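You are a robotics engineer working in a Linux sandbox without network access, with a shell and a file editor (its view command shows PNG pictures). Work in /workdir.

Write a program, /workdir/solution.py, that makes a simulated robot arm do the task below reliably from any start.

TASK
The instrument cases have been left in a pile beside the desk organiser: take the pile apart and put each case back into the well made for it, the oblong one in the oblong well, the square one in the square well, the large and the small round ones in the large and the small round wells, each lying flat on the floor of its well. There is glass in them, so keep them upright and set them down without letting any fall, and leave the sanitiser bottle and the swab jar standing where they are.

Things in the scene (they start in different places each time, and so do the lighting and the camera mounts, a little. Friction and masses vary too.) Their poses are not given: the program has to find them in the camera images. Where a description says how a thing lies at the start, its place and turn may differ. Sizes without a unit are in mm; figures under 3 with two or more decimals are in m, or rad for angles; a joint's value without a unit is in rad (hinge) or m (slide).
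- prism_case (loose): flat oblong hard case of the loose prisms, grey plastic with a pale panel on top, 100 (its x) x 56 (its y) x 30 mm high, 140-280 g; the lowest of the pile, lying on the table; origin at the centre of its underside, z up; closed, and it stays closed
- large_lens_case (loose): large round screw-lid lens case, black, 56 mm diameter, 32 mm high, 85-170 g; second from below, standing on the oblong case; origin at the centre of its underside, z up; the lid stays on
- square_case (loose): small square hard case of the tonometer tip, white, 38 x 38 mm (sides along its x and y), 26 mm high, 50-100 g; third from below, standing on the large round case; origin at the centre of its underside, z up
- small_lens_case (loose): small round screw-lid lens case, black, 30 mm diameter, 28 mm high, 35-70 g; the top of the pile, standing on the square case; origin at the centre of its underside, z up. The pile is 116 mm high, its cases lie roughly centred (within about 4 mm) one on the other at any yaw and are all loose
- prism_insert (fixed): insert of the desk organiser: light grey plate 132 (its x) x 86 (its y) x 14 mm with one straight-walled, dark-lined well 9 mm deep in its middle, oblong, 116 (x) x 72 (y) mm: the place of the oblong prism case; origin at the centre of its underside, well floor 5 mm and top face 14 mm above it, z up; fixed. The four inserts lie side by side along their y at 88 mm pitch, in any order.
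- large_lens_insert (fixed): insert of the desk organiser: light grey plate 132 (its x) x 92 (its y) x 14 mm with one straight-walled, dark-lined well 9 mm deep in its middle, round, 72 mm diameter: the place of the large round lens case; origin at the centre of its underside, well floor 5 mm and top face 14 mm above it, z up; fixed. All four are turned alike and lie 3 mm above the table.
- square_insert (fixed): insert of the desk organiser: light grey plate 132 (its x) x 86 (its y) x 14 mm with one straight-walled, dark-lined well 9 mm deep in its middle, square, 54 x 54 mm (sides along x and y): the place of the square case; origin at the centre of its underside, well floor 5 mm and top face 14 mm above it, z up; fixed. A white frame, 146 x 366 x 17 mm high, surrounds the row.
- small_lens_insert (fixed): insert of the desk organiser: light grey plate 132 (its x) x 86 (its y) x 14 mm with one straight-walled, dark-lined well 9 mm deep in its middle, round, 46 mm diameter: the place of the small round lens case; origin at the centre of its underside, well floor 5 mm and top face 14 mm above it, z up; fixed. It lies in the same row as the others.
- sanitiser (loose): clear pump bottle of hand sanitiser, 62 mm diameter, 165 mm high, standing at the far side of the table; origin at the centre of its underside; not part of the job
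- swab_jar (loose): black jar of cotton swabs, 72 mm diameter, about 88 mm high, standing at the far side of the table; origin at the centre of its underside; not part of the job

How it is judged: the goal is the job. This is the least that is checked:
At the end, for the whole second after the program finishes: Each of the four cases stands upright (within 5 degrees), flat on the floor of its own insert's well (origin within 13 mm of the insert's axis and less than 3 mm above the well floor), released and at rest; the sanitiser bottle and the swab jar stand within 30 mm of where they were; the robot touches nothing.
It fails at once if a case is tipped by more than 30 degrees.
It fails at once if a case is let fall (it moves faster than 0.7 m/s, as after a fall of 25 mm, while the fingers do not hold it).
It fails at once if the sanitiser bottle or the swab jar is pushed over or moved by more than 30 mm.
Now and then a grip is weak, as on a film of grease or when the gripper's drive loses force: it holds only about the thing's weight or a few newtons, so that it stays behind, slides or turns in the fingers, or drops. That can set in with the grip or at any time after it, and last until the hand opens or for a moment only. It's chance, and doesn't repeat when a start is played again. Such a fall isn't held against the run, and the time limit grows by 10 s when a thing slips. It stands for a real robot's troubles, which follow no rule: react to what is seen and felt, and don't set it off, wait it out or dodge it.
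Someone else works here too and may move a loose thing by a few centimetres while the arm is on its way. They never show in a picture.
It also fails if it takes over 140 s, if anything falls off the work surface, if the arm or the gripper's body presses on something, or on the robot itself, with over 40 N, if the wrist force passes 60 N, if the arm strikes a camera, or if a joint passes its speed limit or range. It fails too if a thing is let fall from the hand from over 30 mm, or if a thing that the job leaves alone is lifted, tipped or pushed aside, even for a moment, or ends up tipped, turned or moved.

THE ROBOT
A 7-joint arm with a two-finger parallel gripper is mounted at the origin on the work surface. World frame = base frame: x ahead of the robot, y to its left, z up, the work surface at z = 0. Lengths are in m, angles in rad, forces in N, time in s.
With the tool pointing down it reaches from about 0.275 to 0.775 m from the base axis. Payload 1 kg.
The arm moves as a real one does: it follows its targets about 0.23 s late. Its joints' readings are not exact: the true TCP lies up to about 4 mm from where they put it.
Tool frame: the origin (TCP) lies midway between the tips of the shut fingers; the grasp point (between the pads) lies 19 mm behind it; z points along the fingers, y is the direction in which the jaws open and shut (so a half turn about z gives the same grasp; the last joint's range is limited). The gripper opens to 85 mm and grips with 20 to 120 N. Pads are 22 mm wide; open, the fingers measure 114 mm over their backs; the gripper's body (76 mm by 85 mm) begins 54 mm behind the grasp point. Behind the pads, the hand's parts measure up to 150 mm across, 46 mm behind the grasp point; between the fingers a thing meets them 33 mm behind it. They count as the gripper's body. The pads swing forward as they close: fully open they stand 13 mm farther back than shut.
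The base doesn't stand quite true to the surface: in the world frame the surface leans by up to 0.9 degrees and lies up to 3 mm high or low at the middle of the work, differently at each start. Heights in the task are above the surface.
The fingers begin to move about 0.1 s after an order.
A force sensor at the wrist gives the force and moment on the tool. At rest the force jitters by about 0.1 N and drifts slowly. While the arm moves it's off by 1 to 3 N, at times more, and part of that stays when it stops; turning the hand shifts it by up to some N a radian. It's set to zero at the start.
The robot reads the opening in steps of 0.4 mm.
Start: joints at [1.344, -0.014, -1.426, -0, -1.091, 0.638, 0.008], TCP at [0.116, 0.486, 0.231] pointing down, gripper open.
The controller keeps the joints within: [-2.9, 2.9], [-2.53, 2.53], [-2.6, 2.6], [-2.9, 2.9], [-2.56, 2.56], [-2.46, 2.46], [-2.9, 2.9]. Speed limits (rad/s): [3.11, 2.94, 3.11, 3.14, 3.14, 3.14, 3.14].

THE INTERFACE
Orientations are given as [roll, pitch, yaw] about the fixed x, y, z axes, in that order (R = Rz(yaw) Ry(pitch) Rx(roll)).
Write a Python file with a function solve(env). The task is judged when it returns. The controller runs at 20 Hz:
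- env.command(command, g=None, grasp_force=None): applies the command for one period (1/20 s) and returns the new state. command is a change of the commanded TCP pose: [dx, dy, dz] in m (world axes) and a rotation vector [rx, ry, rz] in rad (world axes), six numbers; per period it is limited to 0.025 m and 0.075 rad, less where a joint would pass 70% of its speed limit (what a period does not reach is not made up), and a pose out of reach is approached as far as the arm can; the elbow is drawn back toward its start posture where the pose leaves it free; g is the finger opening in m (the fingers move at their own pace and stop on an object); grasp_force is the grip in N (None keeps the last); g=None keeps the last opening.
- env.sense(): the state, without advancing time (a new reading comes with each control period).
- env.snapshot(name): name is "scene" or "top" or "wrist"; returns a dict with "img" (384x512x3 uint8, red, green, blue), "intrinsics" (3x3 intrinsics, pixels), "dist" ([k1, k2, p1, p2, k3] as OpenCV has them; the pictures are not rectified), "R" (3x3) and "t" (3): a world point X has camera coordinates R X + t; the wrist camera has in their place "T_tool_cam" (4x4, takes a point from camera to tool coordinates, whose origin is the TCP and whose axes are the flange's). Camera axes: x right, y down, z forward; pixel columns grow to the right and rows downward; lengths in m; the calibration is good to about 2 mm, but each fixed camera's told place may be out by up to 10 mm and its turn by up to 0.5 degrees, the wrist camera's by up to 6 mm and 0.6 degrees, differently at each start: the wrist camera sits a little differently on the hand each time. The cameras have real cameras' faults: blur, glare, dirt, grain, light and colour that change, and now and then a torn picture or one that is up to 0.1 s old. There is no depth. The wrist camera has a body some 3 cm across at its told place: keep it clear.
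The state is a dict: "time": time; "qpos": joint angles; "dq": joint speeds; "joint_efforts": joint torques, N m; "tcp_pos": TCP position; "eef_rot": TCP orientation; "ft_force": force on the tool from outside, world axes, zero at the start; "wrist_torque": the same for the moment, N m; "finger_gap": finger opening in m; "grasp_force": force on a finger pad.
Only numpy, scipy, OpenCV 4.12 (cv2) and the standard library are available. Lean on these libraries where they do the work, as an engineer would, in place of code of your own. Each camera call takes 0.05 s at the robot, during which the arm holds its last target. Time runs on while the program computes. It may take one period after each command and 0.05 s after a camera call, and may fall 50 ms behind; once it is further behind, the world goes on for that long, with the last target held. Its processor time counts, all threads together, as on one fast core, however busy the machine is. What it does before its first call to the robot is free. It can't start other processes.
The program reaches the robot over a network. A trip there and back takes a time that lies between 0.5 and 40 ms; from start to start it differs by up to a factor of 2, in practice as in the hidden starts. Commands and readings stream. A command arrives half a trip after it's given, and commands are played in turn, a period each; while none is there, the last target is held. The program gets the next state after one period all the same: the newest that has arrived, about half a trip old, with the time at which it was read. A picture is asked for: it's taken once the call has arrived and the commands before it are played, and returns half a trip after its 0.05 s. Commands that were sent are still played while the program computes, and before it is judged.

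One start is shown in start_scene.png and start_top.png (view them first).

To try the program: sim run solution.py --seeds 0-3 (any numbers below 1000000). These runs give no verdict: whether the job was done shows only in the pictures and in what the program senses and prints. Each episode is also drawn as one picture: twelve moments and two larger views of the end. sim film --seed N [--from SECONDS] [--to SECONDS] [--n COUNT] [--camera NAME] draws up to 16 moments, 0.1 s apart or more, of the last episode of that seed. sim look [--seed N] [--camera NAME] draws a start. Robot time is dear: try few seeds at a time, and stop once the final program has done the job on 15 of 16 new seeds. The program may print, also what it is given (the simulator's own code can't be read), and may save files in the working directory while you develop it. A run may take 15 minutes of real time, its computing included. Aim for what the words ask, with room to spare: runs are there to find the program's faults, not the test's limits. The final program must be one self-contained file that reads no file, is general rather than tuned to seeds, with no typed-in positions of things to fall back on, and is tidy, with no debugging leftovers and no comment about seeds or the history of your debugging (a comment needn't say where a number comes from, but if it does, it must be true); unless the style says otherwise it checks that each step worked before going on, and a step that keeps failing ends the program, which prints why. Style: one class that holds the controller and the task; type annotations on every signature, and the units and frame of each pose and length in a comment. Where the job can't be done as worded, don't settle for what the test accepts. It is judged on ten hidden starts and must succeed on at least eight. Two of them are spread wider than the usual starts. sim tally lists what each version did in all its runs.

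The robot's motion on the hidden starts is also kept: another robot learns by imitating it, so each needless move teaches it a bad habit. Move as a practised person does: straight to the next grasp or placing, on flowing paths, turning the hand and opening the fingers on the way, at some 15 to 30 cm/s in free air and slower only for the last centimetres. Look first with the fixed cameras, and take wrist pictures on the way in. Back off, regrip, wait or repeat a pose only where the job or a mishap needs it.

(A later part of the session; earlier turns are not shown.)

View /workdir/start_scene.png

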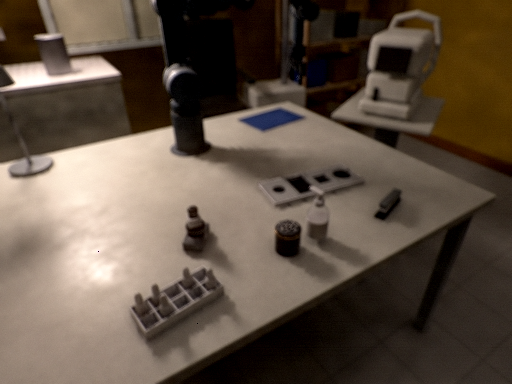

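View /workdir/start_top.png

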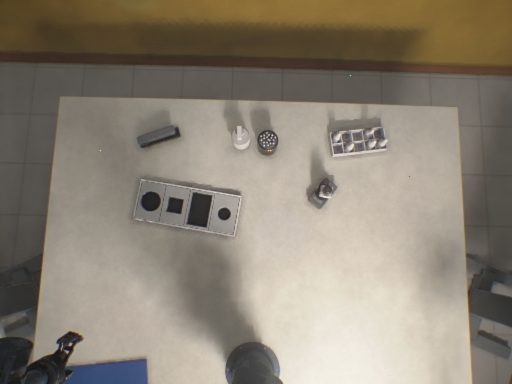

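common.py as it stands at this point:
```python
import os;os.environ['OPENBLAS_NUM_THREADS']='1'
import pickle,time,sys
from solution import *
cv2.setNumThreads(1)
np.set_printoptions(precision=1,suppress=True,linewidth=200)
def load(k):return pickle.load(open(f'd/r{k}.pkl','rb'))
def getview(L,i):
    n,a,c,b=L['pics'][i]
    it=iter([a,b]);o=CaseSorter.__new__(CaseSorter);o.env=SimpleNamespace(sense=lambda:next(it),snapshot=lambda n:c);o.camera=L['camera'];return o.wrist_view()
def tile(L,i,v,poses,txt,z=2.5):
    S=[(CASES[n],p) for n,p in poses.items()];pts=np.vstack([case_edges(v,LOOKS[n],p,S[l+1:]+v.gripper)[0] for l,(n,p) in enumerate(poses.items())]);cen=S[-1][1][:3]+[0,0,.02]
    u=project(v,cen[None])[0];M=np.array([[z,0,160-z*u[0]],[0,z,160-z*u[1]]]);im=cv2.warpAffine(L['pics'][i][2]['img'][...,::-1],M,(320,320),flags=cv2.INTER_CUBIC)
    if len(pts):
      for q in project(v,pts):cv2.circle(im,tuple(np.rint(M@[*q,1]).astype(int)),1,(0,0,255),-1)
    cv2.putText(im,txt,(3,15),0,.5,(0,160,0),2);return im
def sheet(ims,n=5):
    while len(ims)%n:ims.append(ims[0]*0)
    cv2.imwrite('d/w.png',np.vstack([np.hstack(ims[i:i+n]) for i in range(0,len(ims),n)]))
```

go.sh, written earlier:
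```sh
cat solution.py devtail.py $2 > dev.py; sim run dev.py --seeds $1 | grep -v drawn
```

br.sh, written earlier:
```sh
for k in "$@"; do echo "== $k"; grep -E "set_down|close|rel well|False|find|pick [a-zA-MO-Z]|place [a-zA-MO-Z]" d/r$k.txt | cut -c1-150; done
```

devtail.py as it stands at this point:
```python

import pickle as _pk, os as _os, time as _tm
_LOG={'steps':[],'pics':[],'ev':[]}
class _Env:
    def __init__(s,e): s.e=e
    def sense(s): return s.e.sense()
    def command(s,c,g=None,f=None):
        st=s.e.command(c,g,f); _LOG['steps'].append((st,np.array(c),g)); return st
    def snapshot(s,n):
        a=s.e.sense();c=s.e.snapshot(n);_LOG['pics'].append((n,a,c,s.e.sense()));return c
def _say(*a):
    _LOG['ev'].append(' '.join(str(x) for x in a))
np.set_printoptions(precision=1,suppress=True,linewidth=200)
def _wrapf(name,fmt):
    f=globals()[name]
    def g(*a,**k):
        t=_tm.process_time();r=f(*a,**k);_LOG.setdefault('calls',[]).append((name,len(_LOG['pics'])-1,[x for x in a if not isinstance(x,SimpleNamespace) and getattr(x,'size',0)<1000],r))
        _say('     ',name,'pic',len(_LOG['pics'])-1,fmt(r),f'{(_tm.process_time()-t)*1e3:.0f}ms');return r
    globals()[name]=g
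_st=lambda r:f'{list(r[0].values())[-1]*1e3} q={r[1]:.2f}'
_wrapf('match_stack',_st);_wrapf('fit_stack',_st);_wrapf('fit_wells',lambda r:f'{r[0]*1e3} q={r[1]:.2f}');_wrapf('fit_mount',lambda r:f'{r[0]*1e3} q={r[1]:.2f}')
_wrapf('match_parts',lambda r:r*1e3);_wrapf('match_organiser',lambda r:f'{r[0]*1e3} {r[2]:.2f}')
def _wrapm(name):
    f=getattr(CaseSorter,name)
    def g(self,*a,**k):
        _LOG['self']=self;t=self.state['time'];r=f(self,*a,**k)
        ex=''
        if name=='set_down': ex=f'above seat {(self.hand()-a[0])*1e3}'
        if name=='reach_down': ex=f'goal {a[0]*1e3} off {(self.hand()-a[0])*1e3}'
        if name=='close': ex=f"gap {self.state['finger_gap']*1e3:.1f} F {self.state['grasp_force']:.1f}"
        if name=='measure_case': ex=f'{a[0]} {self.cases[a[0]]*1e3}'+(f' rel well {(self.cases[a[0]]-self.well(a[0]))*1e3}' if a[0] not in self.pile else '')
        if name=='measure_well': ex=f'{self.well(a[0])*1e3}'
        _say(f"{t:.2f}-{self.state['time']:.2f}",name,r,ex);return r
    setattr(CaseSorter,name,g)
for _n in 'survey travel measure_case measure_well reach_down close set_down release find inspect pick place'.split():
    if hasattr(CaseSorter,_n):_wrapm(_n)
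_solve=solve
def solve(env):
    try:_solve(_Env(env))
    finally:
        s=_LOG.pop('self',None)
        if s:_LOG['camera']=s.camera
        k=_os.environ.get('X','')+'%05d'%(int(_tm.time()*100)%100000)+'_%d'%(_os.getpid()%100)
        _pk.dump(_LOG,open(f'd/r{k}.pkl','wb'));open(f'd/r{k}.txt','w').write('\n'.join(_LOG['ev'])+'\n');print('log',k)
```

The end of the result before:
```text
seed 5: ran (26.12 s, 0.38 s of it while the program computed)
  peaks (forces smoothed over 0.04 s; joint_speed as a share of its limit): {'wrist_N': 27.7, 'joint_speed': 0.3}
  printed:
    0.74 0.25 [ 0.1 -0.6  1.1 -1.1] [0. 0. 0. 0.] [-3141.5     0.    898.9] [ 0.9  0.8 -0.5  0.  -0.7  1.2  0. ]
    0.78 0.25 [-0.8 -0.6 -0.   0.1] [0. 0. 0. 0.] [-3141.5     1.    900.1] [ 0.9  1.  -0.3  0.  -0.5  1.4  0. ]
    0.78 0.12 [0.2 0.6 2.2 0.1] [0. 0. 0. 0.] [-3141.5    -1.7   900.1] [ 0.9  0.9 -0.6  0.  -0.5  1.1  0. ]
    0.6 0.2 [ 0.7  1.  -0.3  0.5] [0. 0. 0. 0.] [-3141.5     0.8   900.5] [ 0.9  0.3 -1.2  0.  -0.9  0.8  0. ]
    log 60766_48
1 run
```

```bash
cd /workdir; sh br.sh 60766_48; cat > tr.py <<'E'
from common import *
L=load(sys.argv[1])
for s,c,g in L['steps']:
    if float(sys.argv[2])<s['time']<float(sys.argv[3]):print(f"{s['time']:.2f}",s['tcp_pos']*1e3,c[:3]*1e3,s['ft_force'],round(s['finger_gap']*1e3,1),round(s['grasp_force'],1))
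E
grep -n "" d/r60766_48.txt | sed -n '28,75p' | cut -c1-140; sh go.sh 6-13
```

```text
== 60766_48
4.18-4.58 close None gap 28.9 F 22.0
7.08-8.43 set_down None above seat [ 0.2  0.2  0.9 -0.1]
8.71-8.71 measure_case True small round [ 513.  -303.4    1.8    0. ] rel well [ 0.9 -0.  -1.2 96.4]
11.82-12.17 close None gap 37.5 F 23.6
14.18-14.93 set_down None above seat [-0.1  0.6  9.8  0.5]
15.00-15.00 measure_case True square [ 540.5 -129.9   13.2 1473.2] rel well [  12.5   -0.8    9.4 1568. ]
15.47-16.77 set_down None above seat [ 0.2  0.3  1.6 -0.1]
17.05-17.05 measure_case True square [ 526.7 -128.9    2.6 1468.1] rel well [  -1.5    1.    -1.  1564.5]
28:4.58-8.71 place None 
29:      match_stack pic 8 [668.3 183.5  63.6 785.4] q=0.39 36ms
30:      fit_stack pic 8 [669.5 184.7  63.3 825. ] q=0.63 12ms
31:10.63-10.63 measure_case True square [669.6 185.5  63.5 825. ]
32:8.71-11.18 travel None 
33:      match_stack pic 9 [668.6 184.5  63.2 785.4] q=0.46 30ms
34:      fit_stack pic 9 [667.9 185.   62.1 809.4] q=0.68 12ms
35:11.27-11.27 measure_case True square [668.1 184.5  63.1 809.4]
36:11.27-11.82 reach_down True goal [ 668.1  184.5   74.7 -761.4] off [-0.3 -0.2  3.6  1.7]
37:11.82-12.17 close None gap 37.5 F 23.6
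38:8.71-12.17 pick None 
39:      fit_wells pic 10 [ 526.3 -131.3    4.1  -92.9] q=0.73 6ms
40:13.42-13.49 measure_well True [ 528.1 -127.6    3.9  -92.9]
41:12.17-14.09 travel None 
42:      fit_wells pic 11 [ 527.9 -130.1    3.   -94.8] q=0.94 7ms
43:14.09-14.18 measure_well True [ 528.1 -129.1    3.8  -94.8]
44:14.18-14.93 set_down None above seat [-0.1  0.6  9.8  0.5]
45:      match_stack pic 12 [ 541.  -130.4   13.6 1466.1] q=0.61 7ms
46:      fit_stack pic 12 [ 540.5 -129.9   12.9 1473.2] q=0.61 0ms
47:15.00-15.00 measure_case True square [ 540.5 -129.9   13.2 1473.2] rel well [  12.5   -0.8    9.4 1568. ]
48:15.00-15.40 travel None 
49:      fit_wells pic 13 [ 528.3 -130.     3.6  -96.4] q=0.97 9ms
50:15.40-15.47 measure_well True [ 528.3 -129.9    3.6  -96.4]
51:15.47-16.77 set_down None above seat [ 0.2  0.3  1.6 -0.1]
52:16.77-16.98 release None 
53:      match_stack pic 14 [ 527.4 -129.6    3.6 1466.1] q=0.66 12ms
54:      fit_stack pic 14 [ 526.1 -128.7    1.3 1468.1] q=0.84 4ms
55:17.05-17.05 measure_case True square [ 526.7 -128.9    2.6 1468.1] rel well [  -1.5    1.    -1.  1564.5]
56:12.17-17.05 place None 
57:17.05-20.70 travel None 
58:20.85-21.55 travel None 
59:21.70-23.05 travel None 
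60:23.20-24.65 travel None 
seed 6: ran (35.17 s, 0.42 s of it while the program computed)
  peaks (forces smoothed over 0.04 s; joint_speed as a share of its limit): {'wrist_N': 19.43, 'joint_speed': 0.35}
  printed:
    All four cases are in their wells.
    log 67134_59
seed 7: ran (29.15 s, 0.53 s of it while the program computed)
  peaks (forces smoothed over 0.04 s; joint_speed as a share of its limit): {'wrist_N': 23.39, 'joint_speed': 0.35}
  printed:
    All four cases are in their wells.
    log 66504_58
seed 8: ran (31.24 s, 0.38 s of it while the program computed)
  peaks (forces smoothed over 0.04 s; joint_speed as a share of its limit): {'wrist_N': 18.26, 'joint_speed': 0.25}
  printed:
    All four cases are in their wells.
    log 67573_60
seed 9: ran (33.82 s, 0.4 s of it while the program computed)
  peaks (forces smoothed over 0.04 s; joint_speed as a share of its limit): {'wrist_N': 20.39, 'joint_speed': 0.36}
  printed:
    All four cases are in their wells.
    log 67534_57
seed 10: ran (35.2 s, 0.43 s of it while the program computed)
  peaks (forces smoothed over 0.04 s; joint_speed as a share of its limit): {'wrist_N': 19.18, 'joint_speed': 0.27}
  printed:
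    5.6 s, small round case: it slipped from the fingers.
    All four cases are in their wells.
    log 72115_32
seed 11: ran (29.51 s, 0.39 s of it while the program computed)
  peaks (forces smoothed over 0.04 s; joint_speed as a share of its limit): {'wrist_N': 21.75, 'joint_speed': 0.32}
  printed:
    All four cases are in their wells.
    log 71389_34
seed 12: ran (28.74 s, 0.38 s of it while the program computed)
  peaks (forces smoothed over 0.04 s; joint_speed as a share of its limit): {'wrist_N': 17.1, 'joint_speed': 0.2}
  printed:
    All four cases are in their wells.
    log 72023_10
seed 13: ran (31.42 s, 0.4 s of it while the program computed)
  peaks (forces smoothed over 0.04 s; joint_speed as a share of its limit): {'wrist_N': 17.57, 'joint_speed': 0.28}
  printed:
    All four cases are in their wells.
    log 71996_14
8 run
```

```bash
cd /workdir; cat > sm.py <<'E'
import sys,re,glob,os
fs=sys.argv[1:] if not sys.argv[1].startswith('-') else [os.path.basename(f)[1:-4] for f in sorted(glob.glob('d/r*.txt'),key=os.path.getmtime)[int(sys.argv[1]):]]
for k in fs:
    T=open(f'd/r{k}.txt').read().split('\n');num=lambda s:[float(x) for x in s.split()]
    seat=[num(l.split('[')[1][:-1])[2] for l in T if 'set_down' in l]
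    rel=[num(l.split('rel well [')[1][:-1])[:2] for l in T if 'rel well' in l and 'True' in l]
    print(k,'seat',seat,'final',rel[-4:],'falses',sum('measure_case False' in l for l in T),sum('well False' in l for l in T),'travels',sum(' travel ' in l for l in T),'finds',sum(' find ' in l for l in T))
E
python3 sm.py -8; cat d/r72115_32.txt | sed -n 7,45p | cut -c1-130; python3 tr.py 72115_32 4.7 6; python3 -c "
import cv2,glob,numpy as np
fs=[sorted(glob.glob(f'pics/film_*_{s}.png'),key=lambda f:int(f.split('_')[1]))[-1] for s in range(6,14)]
ims=[cv2.imread(f)[675:,:600][60:330] for f in fs]
cv2.imwrite('d/w.png',np.vstack([np.hstack(ims[i:i+2]) for i in range(0,8,2)]))"
```

View /workdir/d/w.png

```text
66504_58 seat [-0.5, -0.1, -0.1, -0.8] final [[-0.5, 0.5], [-0.3, 1.2], [0.2, 0.5], [-1.2, 0.0]] falses 0 0 travels 9 finds 0
67134_59 seat [0.9, -1.0, -1.9, -1.3] final [[-3.7, 0.8], [-0.4, -2.5], [-0.2, -0.1], [0.7, 0.7]] falses 2 0 travels 10 finds 0
67534_57 seat [0.8, -5.6, 0.2, -1.7] final [[-1.4, 1.3], [-1.1, 1.8], [-2.2, 1.5], [-2.6, 0.3]] falses 0 1 travels 9 finds 0
67573_60 seat [-4.0, 0.1, 0.1, -0.5] final [[-1.2, -2.6], [1.0, -3.3], [0.4, -3.4], [1.6, -0.9]] falses 0 0 travels 9 finds 0
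71389_34 seat [3.6, 1.8, 1.9, 1.1] final [[-0.7, -1.2], [-0.2, 0.1], [0.0, 0.5], [-1.2, -0.1]] falses 1 0 travels 9 finds 0
71996_14 seat [-0.1, -0.1, 0.7, 0.8] final [[-0.2, 0.9], [1.5, 1.0], [-0.2, 1.6], [-0.1, -0.1]] falses 1 1 travels 9 finds 0
72023_10 seat [3.4, 3.8, 2.0, 5.7] final [[-3.1, -0.1], [-1.6, 0.2], [-2.8, 0.8], [-0.6, 1.1]] falses 1 0 travels 9 finds 0
72115_32 seat [101.9, -2.2, 2.9, -2.9, -3.9] final [[2.0, 0.7], [0.9, 0.1], [0.8, -0.7], [1.2, 0.3]] falses 1 0 travels 12 finds 1
0.00-0.00 survey None 
      match_stack pic 3 [ 626.5 -147.    88.     0. ] q=0.38 43ms
      fit_stack pic 3 [ 626.3 -148.    86.8    0. ] q=0.40 20ms
3.46-3.46 measure_case False small round [ 620. -137.   88.    0.]
      match_stack pic 4 [ 623.5 -139.5   88.     0. ] q=0.50 47ms
      fit_stack pic 4 [ 623.5 -139.5   88.9    0. ] q=0.68 16ms
3.73-3.73 measure_case True small round [ 622.9 -138.8   88.8    0. ]
0.00-4.12 travel None 
      match_stack pic 5 [ 624.9 -141.3   88.6    0. ] q=0.44 25ms
      fit_stack pic 5 [ 623.9 -140.8   86.7    0. ] q=0.85 10ms
4.20-4.20 measure_case True small round [ 623.4 -140.    88.4    0. ]
4.20-4.75 reach_down True goal [ 623.4 -140.   101.9 -143.6] off [-0.1  0.7  4.1  0.3]
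4.75-5.10 close None gap 28.9 F 22.1
0.00-5.10 pick None 
5.10-5.60 travel None 
5.60-5.60 set_down None above seat [ 115.8 -266.8  101.9   -6.5]
5.10-5.60 place it slipped from the fingers 
5.60-6.50 travel None 
      match_stack pic 6 [ 596.2 -125.5    0.2    0. ] q=0.36 7ms
      fit_stack pic 6 [ 596.2 -125.8    2.7    0. ] q=0.40 4ms
      match_stack pic 6 [ 606.7 -127.    30.2    0. ] q=0.31 4ms
      fit_stack pic 6 [ 606.5 -127.    31.7    0. ] q=0.37 4ms
      match_stack pic 6 [ 614.2 -133.    62.3    0. ] q=0.34 4ms
      fit_stack pic 6 [ 616.3 -135.1   70.4    0. ] q=0.48 4ms
      match_stack pic 6 [ 621.7 -139.    88.2    0. ] q=0.53 4ms
      fit_stack pic 6 [ 620.6 -138.2   85.8    0. ] q=0.96 4ms
5.60-6.57 find None 
6.57-6.92 travel None 
      match_stack pic 7 [ 621.2 -137.8   86.3    0. ] q=0.50 1ms
      fit_stack pic 7 [ 620.3 -138.2   84.9    0. ] q=0.85 4ms
6.98-6.98 measure_case True small round [ 619.9 -138.1   85.9    0. ] rel well [ 116.2 -270.5   77.9  143.6]
6.98-7.53 reach_down True goal [ 619.9 -138.1   99.3 -143.6] off [-0.3 -0.6  4.2 -1.2]
7.53-7.88 close None gap 28.9 F 22.7
6.57-7.88 pick None 
      fit_wells pic 8 [ 503.9  126.1   12.1 -143.3] q=0.65 9ms
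8.88-8.95 measure_well True [ 503.3  127.3   11.1 -143.3]
7.88-9.55 travel None 
      fit_wells pic 9 [ 503.5  126.8    9.8 -143.9] q=0.99 7ms
9.55-9.62 measure_well True [ 503.7  126.4   10.8 -143.9]
4.75 [ 623.3 -139.2  106. ] [ 0. -0.  0.] [ 2.   1.5 -0.4] 54.0 0.0
4.80 [ 623.2 -139.3  104.7] [0. 0. 0.] [ 1.9  1.5 -0.1] 54.0 0.0
4.85 [ 623.4 -139.4  104.1] [0. 0. 0.] [2.2 1.5 0.1] 54.0 0.0
4.90 [ 623.6 -139.5  103.9] [0. 0. 0.] [ 1.9  1.5 -0. ] 50.6 0.0
4.95 [ 623.8 -139.6  103.8] [0. 0. 0.] [ 2.2  1.6 -0. ] 43.1 0.0
5.00 [ 623.9 -139.6  103.6] [0. 0. 0.] [2.  1.6 0. ] 35.6 0.0
5.05 [ 623.9 -139.6  103.6] [0. 0. 0.] [ 0.9  2.5 11.5] 28.9 24.5
5.10 [ 624.  -139.6  103.6] [0. 0. 0.] [0.6 2.3 8.2] 28.9 22.1
5.15 [ 624.  -139.7  103.6] [0.  0.  1.7] [0.6 2.2 8.6] 28.9 22.1
5.20 [ 624.  -139.7  103.6] [0.  0.  3.5] [0.6 2.4 8.6] 28.9 22.1
5.25 [ 623.9 -139.6  103.4] [0.  0.  5.2] [ 1.4  1.6 -1. ] 28.9 22.2
5.30 [ 624.  -139.6  103.5] [0. 0. 7.] [ 2.2  1.3 -0.3] 28.9 18.9
5.35 [ 624.  -139.7  103.5] [0.  0.  8.7] [ 2.3  1.4 -0.3] 29.6 4.5
5.40 [ 623.1 -139.5  103.9] [-1.4  3.1  8.8] [ 2.9  1.4 -0.8] 29.6 3.2
5.45 [ 621.2 -139.   105.9] [-4.8 11.   2.4] [ 2.1  1.3 -1.9] 29.6 2.8
5.50 [ 620.3 -138.9  110.6] [-5.6 12.8  0.7] [ 2.5  1.6 -1.3] 29.6 1.7
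5.55 [ 620.2 -138.   117.4] [-5.8 13.3 -0.2] [ 2.2  0.6 -0.6] 27.4 0.0
5.60 [ 620.  -134.5  125.1] [-5.8 13.3 -0.7] [ 2.2  0.6 -0.1] 19.1 0.0
5.65 [ 618.6 -127.6  132.7] [0.  0.  1.7] [2.9 0.8 0.8] 11.2 0.0
5.70 [ 615.8 -118.6  138.1] [0.  0.  3.5] [2.5 1.5 0.9] 3.4 0.0
5.75 [ 612.3 -109.6  141.1] [-0.1 -1.8  4.2] [2.3 2.2 0.1] 0.0 0.0
5.80 [ 608.6 -102.2  142.6] [-0.5 -6.9  1.2] [ 1.8  2.1 -0.3] 0.0 0.0
5.85 [605.4 -97.1 143.9] [-0.6 -8.7  0.5] [ 2.1  2.3 -0.3] 3.4 0.0
5.90 [603.3 -94.9 145.4] [-0.6 -7.8  0.2] [ 1.7  3.  -0.1] 10.9 0.0
5.95 [602.4 -95.1 147. ] [-0.5 -6.8  0. ] [2.1 2.7 0.1] 18.4 0.0
```

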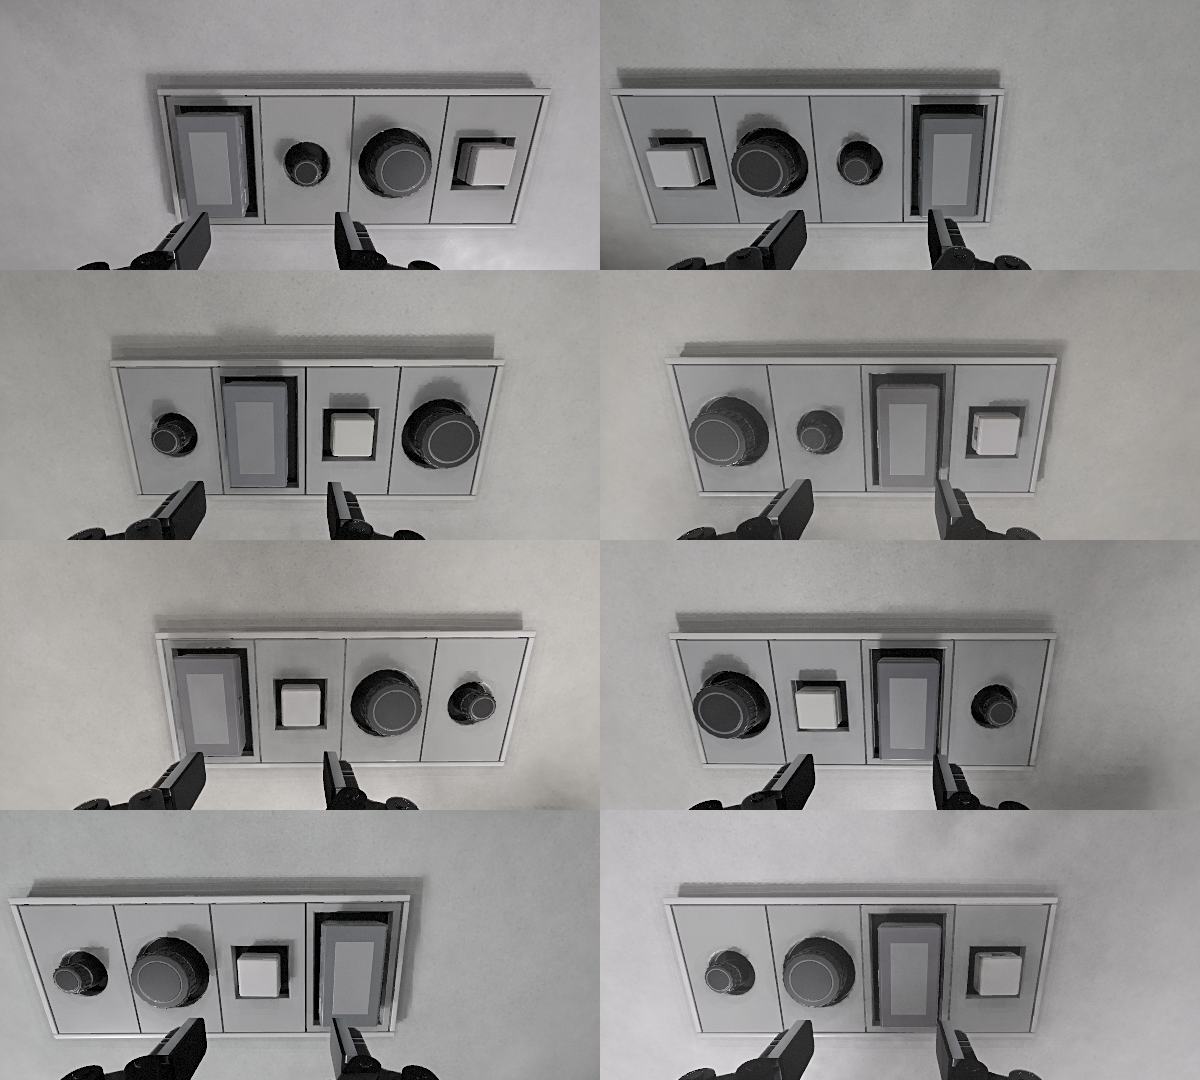

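```bash
cd /workdir; for k in 67134_59 67534_57 72023_10; do echo == $k; grep -E "fit_|measure_|set_down|travel" d/r$k.txt | cut -c1-110 | head -62; done; cat > jump.py <<'E'
import glob,re,numpy as np
for f in sorted(glob.glob('d/r*.txt')):
    P=[(l.split('-')[0],np.array([float(x) for x in l.split('[')[1].split(']')[0].split()])) for l in open(f) if 'measure_case True' in l and 'rel' not in l]
    print(f,[(b[0],(b[1]-a[1])[:2].round()) for a,b in zip(P,P[1:]) if np.linalg.norm((b[1]-a[1])[:2])>9])
E
python3 jump.py
```

```text
== 67134_59
      fit_mount pic 0 [  78.2   15.5 -138.6] q=0.93 46ms
      fit_wells pic 2 [528.  158.3  -9.4 -44.2] q=1.00 8ms
      fit_stack pic 3 [ 659.2 -272.5   89.3    0. ] q=0.40 12ms
3.92-3.92 measure_case False small round [ 656. -272.   88.    0.]
      fit_stack pic 4 [ 660.5 -275.4   89.1    0. ] q=0.68 16ms
4.20-4.20 measure_case True small round [ 659.7 -274.4   89.     0. ]
0.00-4.60 travel None 
      fit_stack pic 5 [ 662.6 -278.1   84.2    0. ] q=0.86 8ms
4.68-4.68 measure_case True small round [ 661.4 -276.3   88.2    0. ]
      fit_wells pic 6 [533.3 206.2  10.4 -52.1] q=0.76 15ms
7.38-7.47 measure_well True [533.3 205.7  10.  -52.1]
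5.68-8.07 travel None 
      fit_wells pic 7 [533.8 202.3   9.4 -57.2] q=0.98 8ms
8.07-8.15 measure_well True [533.9 202.2   9.9 -57.2]
8.15-9.45 set_down None above seat [0.1 0.7 0.9 0.4]
      fit_stack pic 8 [530.8 203.4   8.4   0. ] q=0.70 2ms
9.73-9.73 measure_case True small round [531.3 203.3   9.2   0. ] rel well [-2.7  1.1 -0.8 57.2]
      fit_stack pic 9 [ 656.2 -276.8   60.4  154.4] q=0.72 12ms
11.51-11.51 measure_case True square [ 656.6 -277.7   61.2  154.4]
9.73-12.11 travel None 
      fit_stack pic 10 [ 655.9 -276.8   61.3  136.5] q=0.58 12ms
12.19-12.19 measure_case True square [ 656.  -277.    61.2  136.5]
      fit_wells pic 11 [524.9  27.1  11.5 -48.5] q=0.90 5ms
14.24-14.32 measure_well True [524.6  26.7  10.6 -48.5]
13.09-14.92 travel None 
      fit_wells pic 12 [525.2  27.   10.  -53.3] q=0.96 6ms
14.92-15.00 measure_well True [525.2  26.8  10.5 -53.3]
15.00-16.50 set_down None above seat [ 0.2  0.4 -1.  -0. ]
      fit_stack pic 13 [524.1  27.4   5.9 -60.6] q=0.88 4ms
16.78-16.78 measure_case True square [524.9  27.2   8.  -60.6] rel well [-0.3  0.4 -2.5 -7.2]
      fit_stack pic 14 [ 658.4 -282.3   27.4    0. ] q=0.61 6ms
18.02-18.02 measure_case True large round [ 658.1 -280.9   28.4    0. ]
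16.78-18.62 travel None 
      fit_stack pic 15 [ 658.3 -279.4   29.5    0. ] q=0.91 12ms
18.70-18.70 measure_case True large round [ 658.1 -279.7   28.6    0. ]
      fit_wells pic 16 [529.7 114.9  12.4 -54.9] q=0.75 8ms
21.15-21.23 measure_well True [529.8 114.4  11.2 -54.9]
19.70-21.77 travel None 
      fit_wells pic 17 [529.9 114.7  10.6 -52.5] q=0.97 4ms
21.77-21.86 measure_well True [530.  114.3  11.1 -52.5]
21.86-23.41 set_down None above seat [ 0.1  0.4 -1.9  0. ]
      fit_stack pic 18 [530.  114.9   9.8   0. ] q=0.71 4ms
23.68-23.68 measure_case True large round [530.2 114.8  10.4   0. ] rel well [ 0.2  0.5 -0.7 52.5]
      fit_stack pic 19 [ 678.  -271.6   -1.2 1440.6] q=0.52 7ms
25.57-25.57 measure_case False oblong [ 660.7 -282.1   -1.2 1350.9]
      fit_stack pic 20 [ 666.6 -275.     0.7 1385.6] q=0.53 4ms
25.85-25.85 measure_case True oblong [ 666.6 -275.8   -0.4 1385.6]
23.68-26.25 travel None 
      fit_stack pic 21 [ 660.6 -283.8   -5.3 1361.6] q=0.76 4ms
26.33-26.33 measure_case True oblong [ 660.4 -281.8   -1.  1361.6]
26.33-26.58 travel None 
      fit_stack pic 22 [ 658.7 -282.4   -1.3 1348.5] q=0.72 4ms
26.67-26.67 measure_case True oblong [ 659.  -282.2   -1.1 1348.5]
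      fit_wells pic 23 [539.5 293.5  12.3 -60.4] q=0.75 7ms
29.92-30.00 measure_well True [539.9 290.3  11.5 -60.4]
27.62-30.60 travel None 
      fit_wells pic 24 [539.8 290.7  10.7 -55.5] q=0.90 4ms
30.60-30.68 measure_well True [539.9 290.2  11.4 -55.5]
30.68-32.18 set_down None above seat [ 0.4  0.4 -1.3 -0.3]
      fit_stack pic 25 [ 541.   290.4   11.2 3082.3] q=0.67 4ms
32.46-32.46 measure_case True oblong [ 541.   290.5   11.3 3082.3] rel well [   1.     0.2   -0.1 3137.7]
32.46-33.71 travel None 
== 67534_57
      fit_mount pic 0 [  77.9   14.9 -141.2] q=0.94 53ms
      fit_wells pic 2 [ 464.5 -280.5   -7.3  107.2] q=1.00 3ms
      fit_stack pic 3 [650.7 101.   85.3   0. ] q=0.59 8ms
2.97-2.97 measure_case True small round [648.6 102.7  86.3   0. ]
0.00-3.52 travel None 
      fit_stack pic 4 [646.2 106.6  84.9   0. ] q=0.71 16ms
3.60-3.60 measure_case True small round [646.2 106.6  85.9   0. ]
      fit_wells pic 5 [ 449.4 -241.     8.9  103. ] q=0.99 15ms
5.90-5.97 measure_well True [ 451.2 -237.9    9.3  103. ]
4.55-6.58 travel None 
      fit_wells pic 6 [ 449.5 -240.1    8.8  104.5] q=0.99 8ms
6.58-6.65 measure_well True [ 449.7 -240.     9.   104.5]
6.65-8.00 set_down None above seat [ 0.2  0.3  0.8 -0. ]
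      fit_stack pic 7 [ 449.1 -239.6    9.2    0. ] q=0.69 4ms
8.28-8.28 measure_case True small round [ 449.2 -239.6    9.2    0. ] rel well [  -0.5    0.5    0.2 -104.5]
      fit_stack pic 8 [647.1 110.4  57.3 812.8] q=0.67 8ms
9.81-9.81 measure_case True square [646.4 108.5  58.5 812.8]
8.28-10.41 travel None 
      fit_stack pic 9 [646.4 106.7  60.1 813.3] q=0.70 12ms
10.48-10.48 measure_case True square [646.4 107.2  58.9 813.3]
      fit_wells pic 10 [ 461.9 -417.7    8.8   78.7] q=0.45 8ms
13.33-13.41 measure_well False [ 468.  -415.1    9.   104.5]
      fit_wells pic 11 [ 468.3 -415.2    9.1  105.6] q=0.97 7ms
13.61-13.68 measure_well True [ 468.3 -415.1    9.1  105.6]
11.38-14.08 travel None 
      fit_wells pic 12 [ 468.7 -415.     6.9  103.7] q=1.00 4ms
14.08-14.17 measure_well True [ 468.9 -414.3    8.8  103.7]
14.17-16.07 set_down None above seat [ 0.2  0.3 -5.6 -0. ]
      fit_stack pic 13 [ 467.1 -413.5    6.1   98.6] q=0.84 4ms
16.34-16.34 measure_case True square [ 467.8 -413.6    7.4   98.6] rel well [-1.1  0.7 -1.4 -5. ]
      fit_stack pic 14 [643.4 107.7  26.4   0. ] q=0.58 12ms
18.32-18.32 measure_case True large round [643.4 106.9  26.9   0. ]
16.34-18.87 travel None 
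      fit_stack pic 15 [645.5 112.   23.9   0. ] q=0.69 4ms
18.94-18.94 measure_case True large round [644.8 109.6  26.8   0. ]
      fit_wells pic 16 [ 439.2 -157.3    6.8  102.8] q=0.70 5ms
21.09-21.18 measure_well True [ 442.1 -152.9    7.9  102.8]
19.94-21.77 travel None 
      fit_wells pic 17 [ 440.8 -153.     9.1  103.9] q=1.00 3ms
21.77-21.85 measure_well True [ 440.8 -153.2    8.3  103.9]
21.85-23.25 set_down None above seat [ 0.2  0.5  0.2 -0.2]
      fit_stack pic 18 [ 439.4 -152.9    8.7    0. ] q=0.59 9ms
23.52-23.52 measure_case True large round [ 439.6 -152.9    8.7    0. ] rel well [  -1.2    0.3    0.3 -103.9]
      fit_stack pic 19 [ 641.9  106.9   -4.  1946.3] q=0.54 6ms
25.15-25.15 measure_case True oblong [ 642.5  107.3   -3.4 1946.3]
23.52-25.75 travel None 
      fit_stack pic 20 [ 644.   104.3   -4.2 1924.7] q=0.70 8ms
25.83-25.83 measure_case True oblong [ 643.8  104.4   -3.6 1924.7]
      fit_wells pic 21 [ 458.9 -332.3   12.3  133.8] q=0.66 8ms
28.78-28.86 measure_well True [ 459.8 -328.4    9.7  133.8]
26.83-29.41 travel None 
      fit_wells pic 22 [ 460.1 -328.2    9.8  105.3] q=0.98 7ms
29.41-29.48 measure_well True [ 460.1 -328.3    9.7  105.3]
29.48-30.98 set_down None above seat [ 0.1  0.2 -1.7  0.1]
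      fit_stack pic 23 [ 457.1 -328.     9.3   98.9] q=0.73 3ms
31.26-31.26 measure_case True oblong [ 457.5 -328.1    9.6   98.9] rel well [-2.6  0.2 -0.1 -6.4]
31.26-32.36 travel None 
      fit_stack pic 24 [ 449.7 -239.5   10.5    0. ] q=0.70 4ms
32.44-32.44 measure_case True small round [ 449.5 -239.4    9.5    0. ] rel well [  -1.4    1.3   -0.2 -105.3]
      fit_stack pic 24 [ 468.4 -414.2    7.3   99. ] q=0.96 4ms
32.44-32.44 measure_case True square [ 468.3 -414.     7.4   99. ] rel well [-1.1  1.8 -2.3 -6.3]
      fit_stack pic 24 [ 438.9 -150.3    6.9    0. ] q=0.77 4ms
== 72023_10
      fit_mount pic 0 [  75.9   17.8 -138.9] q=1.00 28ms
      fit_wells pic 2 [ 587.2  -92.6  -12.  -133.4] q=1.00 4ms
      fit_stack pic 3 [627.6 207.8  89.4   0. ] q=0.64 8ms
2.88-2.88 measure_case True small round [626.8 208.3  89.2   0. ]
0.00-3.42 travel None 
      fit_stack pic 4 [628.6 208.   88.2   0. ] q=0.77 14ms
3.51-3.51 measure_case True small round [628.2 208.2  89.    0. ]
      fit_wells pic 5 [ 600.9   27.5    6.  -139.9] q=0.88 15ms
5.06-5.14 measure_well True [ 601.5   31.7    6.4 -139.9]
4.46-5.74 travel None 
      fit_wells pic 6 [ 602.8   30.5    6.5 -138.3] q=0.97 4ms
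5.74-5.83 measure_well True [ 602.5   30.8    6.6 -138.3]
5.83-6.97 set_down None above seat [0.3 0.4 3.4 0. ]
      fit_stack pic 7 [601.8  31.2   7.2   0. ] q=0.60 7ms
7.25-7.25 measure_case True small round [601.8  31.2   7.1   0. ] rel well [ -0.7   0.5   0.5 138.3]
      fit_stack pic 8 [630.5 208.5  63.8  46.5] q=0.51 8ms
7.97-7.97 measure_case True square [630.3 208.4  63.3  46.5]
7.25-8.57 travel None 
      fit_stack pic 9 [628.4 210.4  60.6  91.1] q=0.57 12ms
8.65-8.65 measure_case True square [628.9 208.8  63.   91.1]
      fit_wells pic 10 [ 577.7 -147.     7.8 -141.8] q=0.68 10ms
10.75-10.83 measure_well True [ 578.1 -143.5    7.3 -141.8]
9.50-11.38 travel None 
      fit_wells pic 11 [ 579.  -143.8    6.7 -137.5] q=0.90 8ms
11.38-11.47 measure_well True [ 578.9 -143.4    7.3 -137.5]
11.47-12.57 set_down None above seat [0.2 0.3 3.8 0. ]
      fit_stack pic 12 [ 577.9 -142.5    5.3 1409.1] q=0.69 4ms
12.85-12.85 measure_case True square [ 578.3 -142.7    6.2 1409.1] rel well [  -0.6    0.8   -1.1 1546.6]
      fit_stack pic 13 [632.7 221.4  30.3   0. ] q=0.33 8ms
14.12-14.12 measure_case False large round [630.9 206.1  32.3   0. ]
      fit_stack pic 14 [630.7 210.2  28.8   0. ] q=0.57 8ms
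14.40-14.40 measure_case True large round [630.8 207.9  30.6   0. ]
12.85-14.80 travel None 
      fit_stack pic 15 [630.9 209.3  29.4   0. ] q=0.81 12ms
14.88-14.88 measure_case True large round [631.  208.7  30.5   0. ]
      fit_wells pic 16 [ 589.7  -59.8    7.6 -138.1] q=0.77 8ms
16.82-16.91 measure_well True [ 590.5  -56.3    7.4 -138.1]
15.88-17.51 travel None 
      fit_wells pic 17 [ 590.6  -56.5    6.8 -137.6] q=0.97 4ms
17.51-17.59 measure_well True [ 590.6  -56.2    7.4 -137.6]
17.59-18.79 set_down None above seat [0.4 0.3 2.  0. ]
      fit_stack pic 18 [589.8 -55.6   7.4   0. ] q=0.64 4ms
19.07-19.07 measure_case True large round [590.  -55.7   7.4   0. ] rel well [ -0.6   0.6   0.1 137.6]
      fit_stack pic 19 [ 625.5  211.9   -2.7 1204.3] q=0.45 8ms
20.51-20.51 measure_case True oblong [ 625.6  209.2   -1.4 1204.3]
19.07-21.11 travel None 
      fit_stack pic 20 [ 626.5  209.1   -1.7 1196.6] q=0.82 8ms
21.18-21.18 measure_case True oblong [ 626.4  209.    -1.4 1196.6]
      fit_wells pic 21 [ 566.3 -231.8    6.7 -142.1] q=0.79 7ms
24.03-24.11 measure_well True [ 566.6 -230.7    7.1 -142.1]
22.18-24.71 travel None 
      fit_wells pic 22 [ 567.6 -231.3    2.5 -145.9] q=1.00 4ms
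24.71-24.78 measure_well True [ 567.4 -229.4    6.5 -145.9]
24.78-25.78 set_down None above seat [0.1 0.4 5.7 0.1]
      fit_stack pic 23 [ 567.5 -228.9    9.5 2977. ] q=0.82 8ms
25.87-25.87 measure_case True oblong [ 567.8 -228.9   10.6 2977. ] rel well [   0.4    0.4    4.1 3122.9]
      fit_stack pic 24 [ 567.3 -228.4    8.4 2989.6] q=0.51 8ms
26.15-26.15 measure_case True oblong [ 567.1 -228.4    7.4 2989.6] rel well [  -0.2    1.     0.9 3135.5]
26.15-27.35 travel None 
      fit_stack pic 25 [603.1  32.5   6.6   0. ] q=0.56 0ms
27.43-27.43 measure_case True small round [602.7  31.8   7.1   0. ] rel well [ -3.1  -0.1   0.6 145.9]
      fit_stack pic 25 [ 578.5 -141.7    4.5 1420.3] q=0.93 0ms
d/r0.txt []
d/r1.txt []
d/r2.txt []
d/r3.txt []
d/r4.txt []
d/r60766_48.txt []
d/r66504_58.txt []
d/r67134_59.txt [('25.85', array([8., 4.]))]
d/r67534_57.txt []
d/r67573_60.txt []
d/r71389_34.txt []
d/r71996_14.txt []
d/r72023_10.txt []
d/r72115_32.txt []
```

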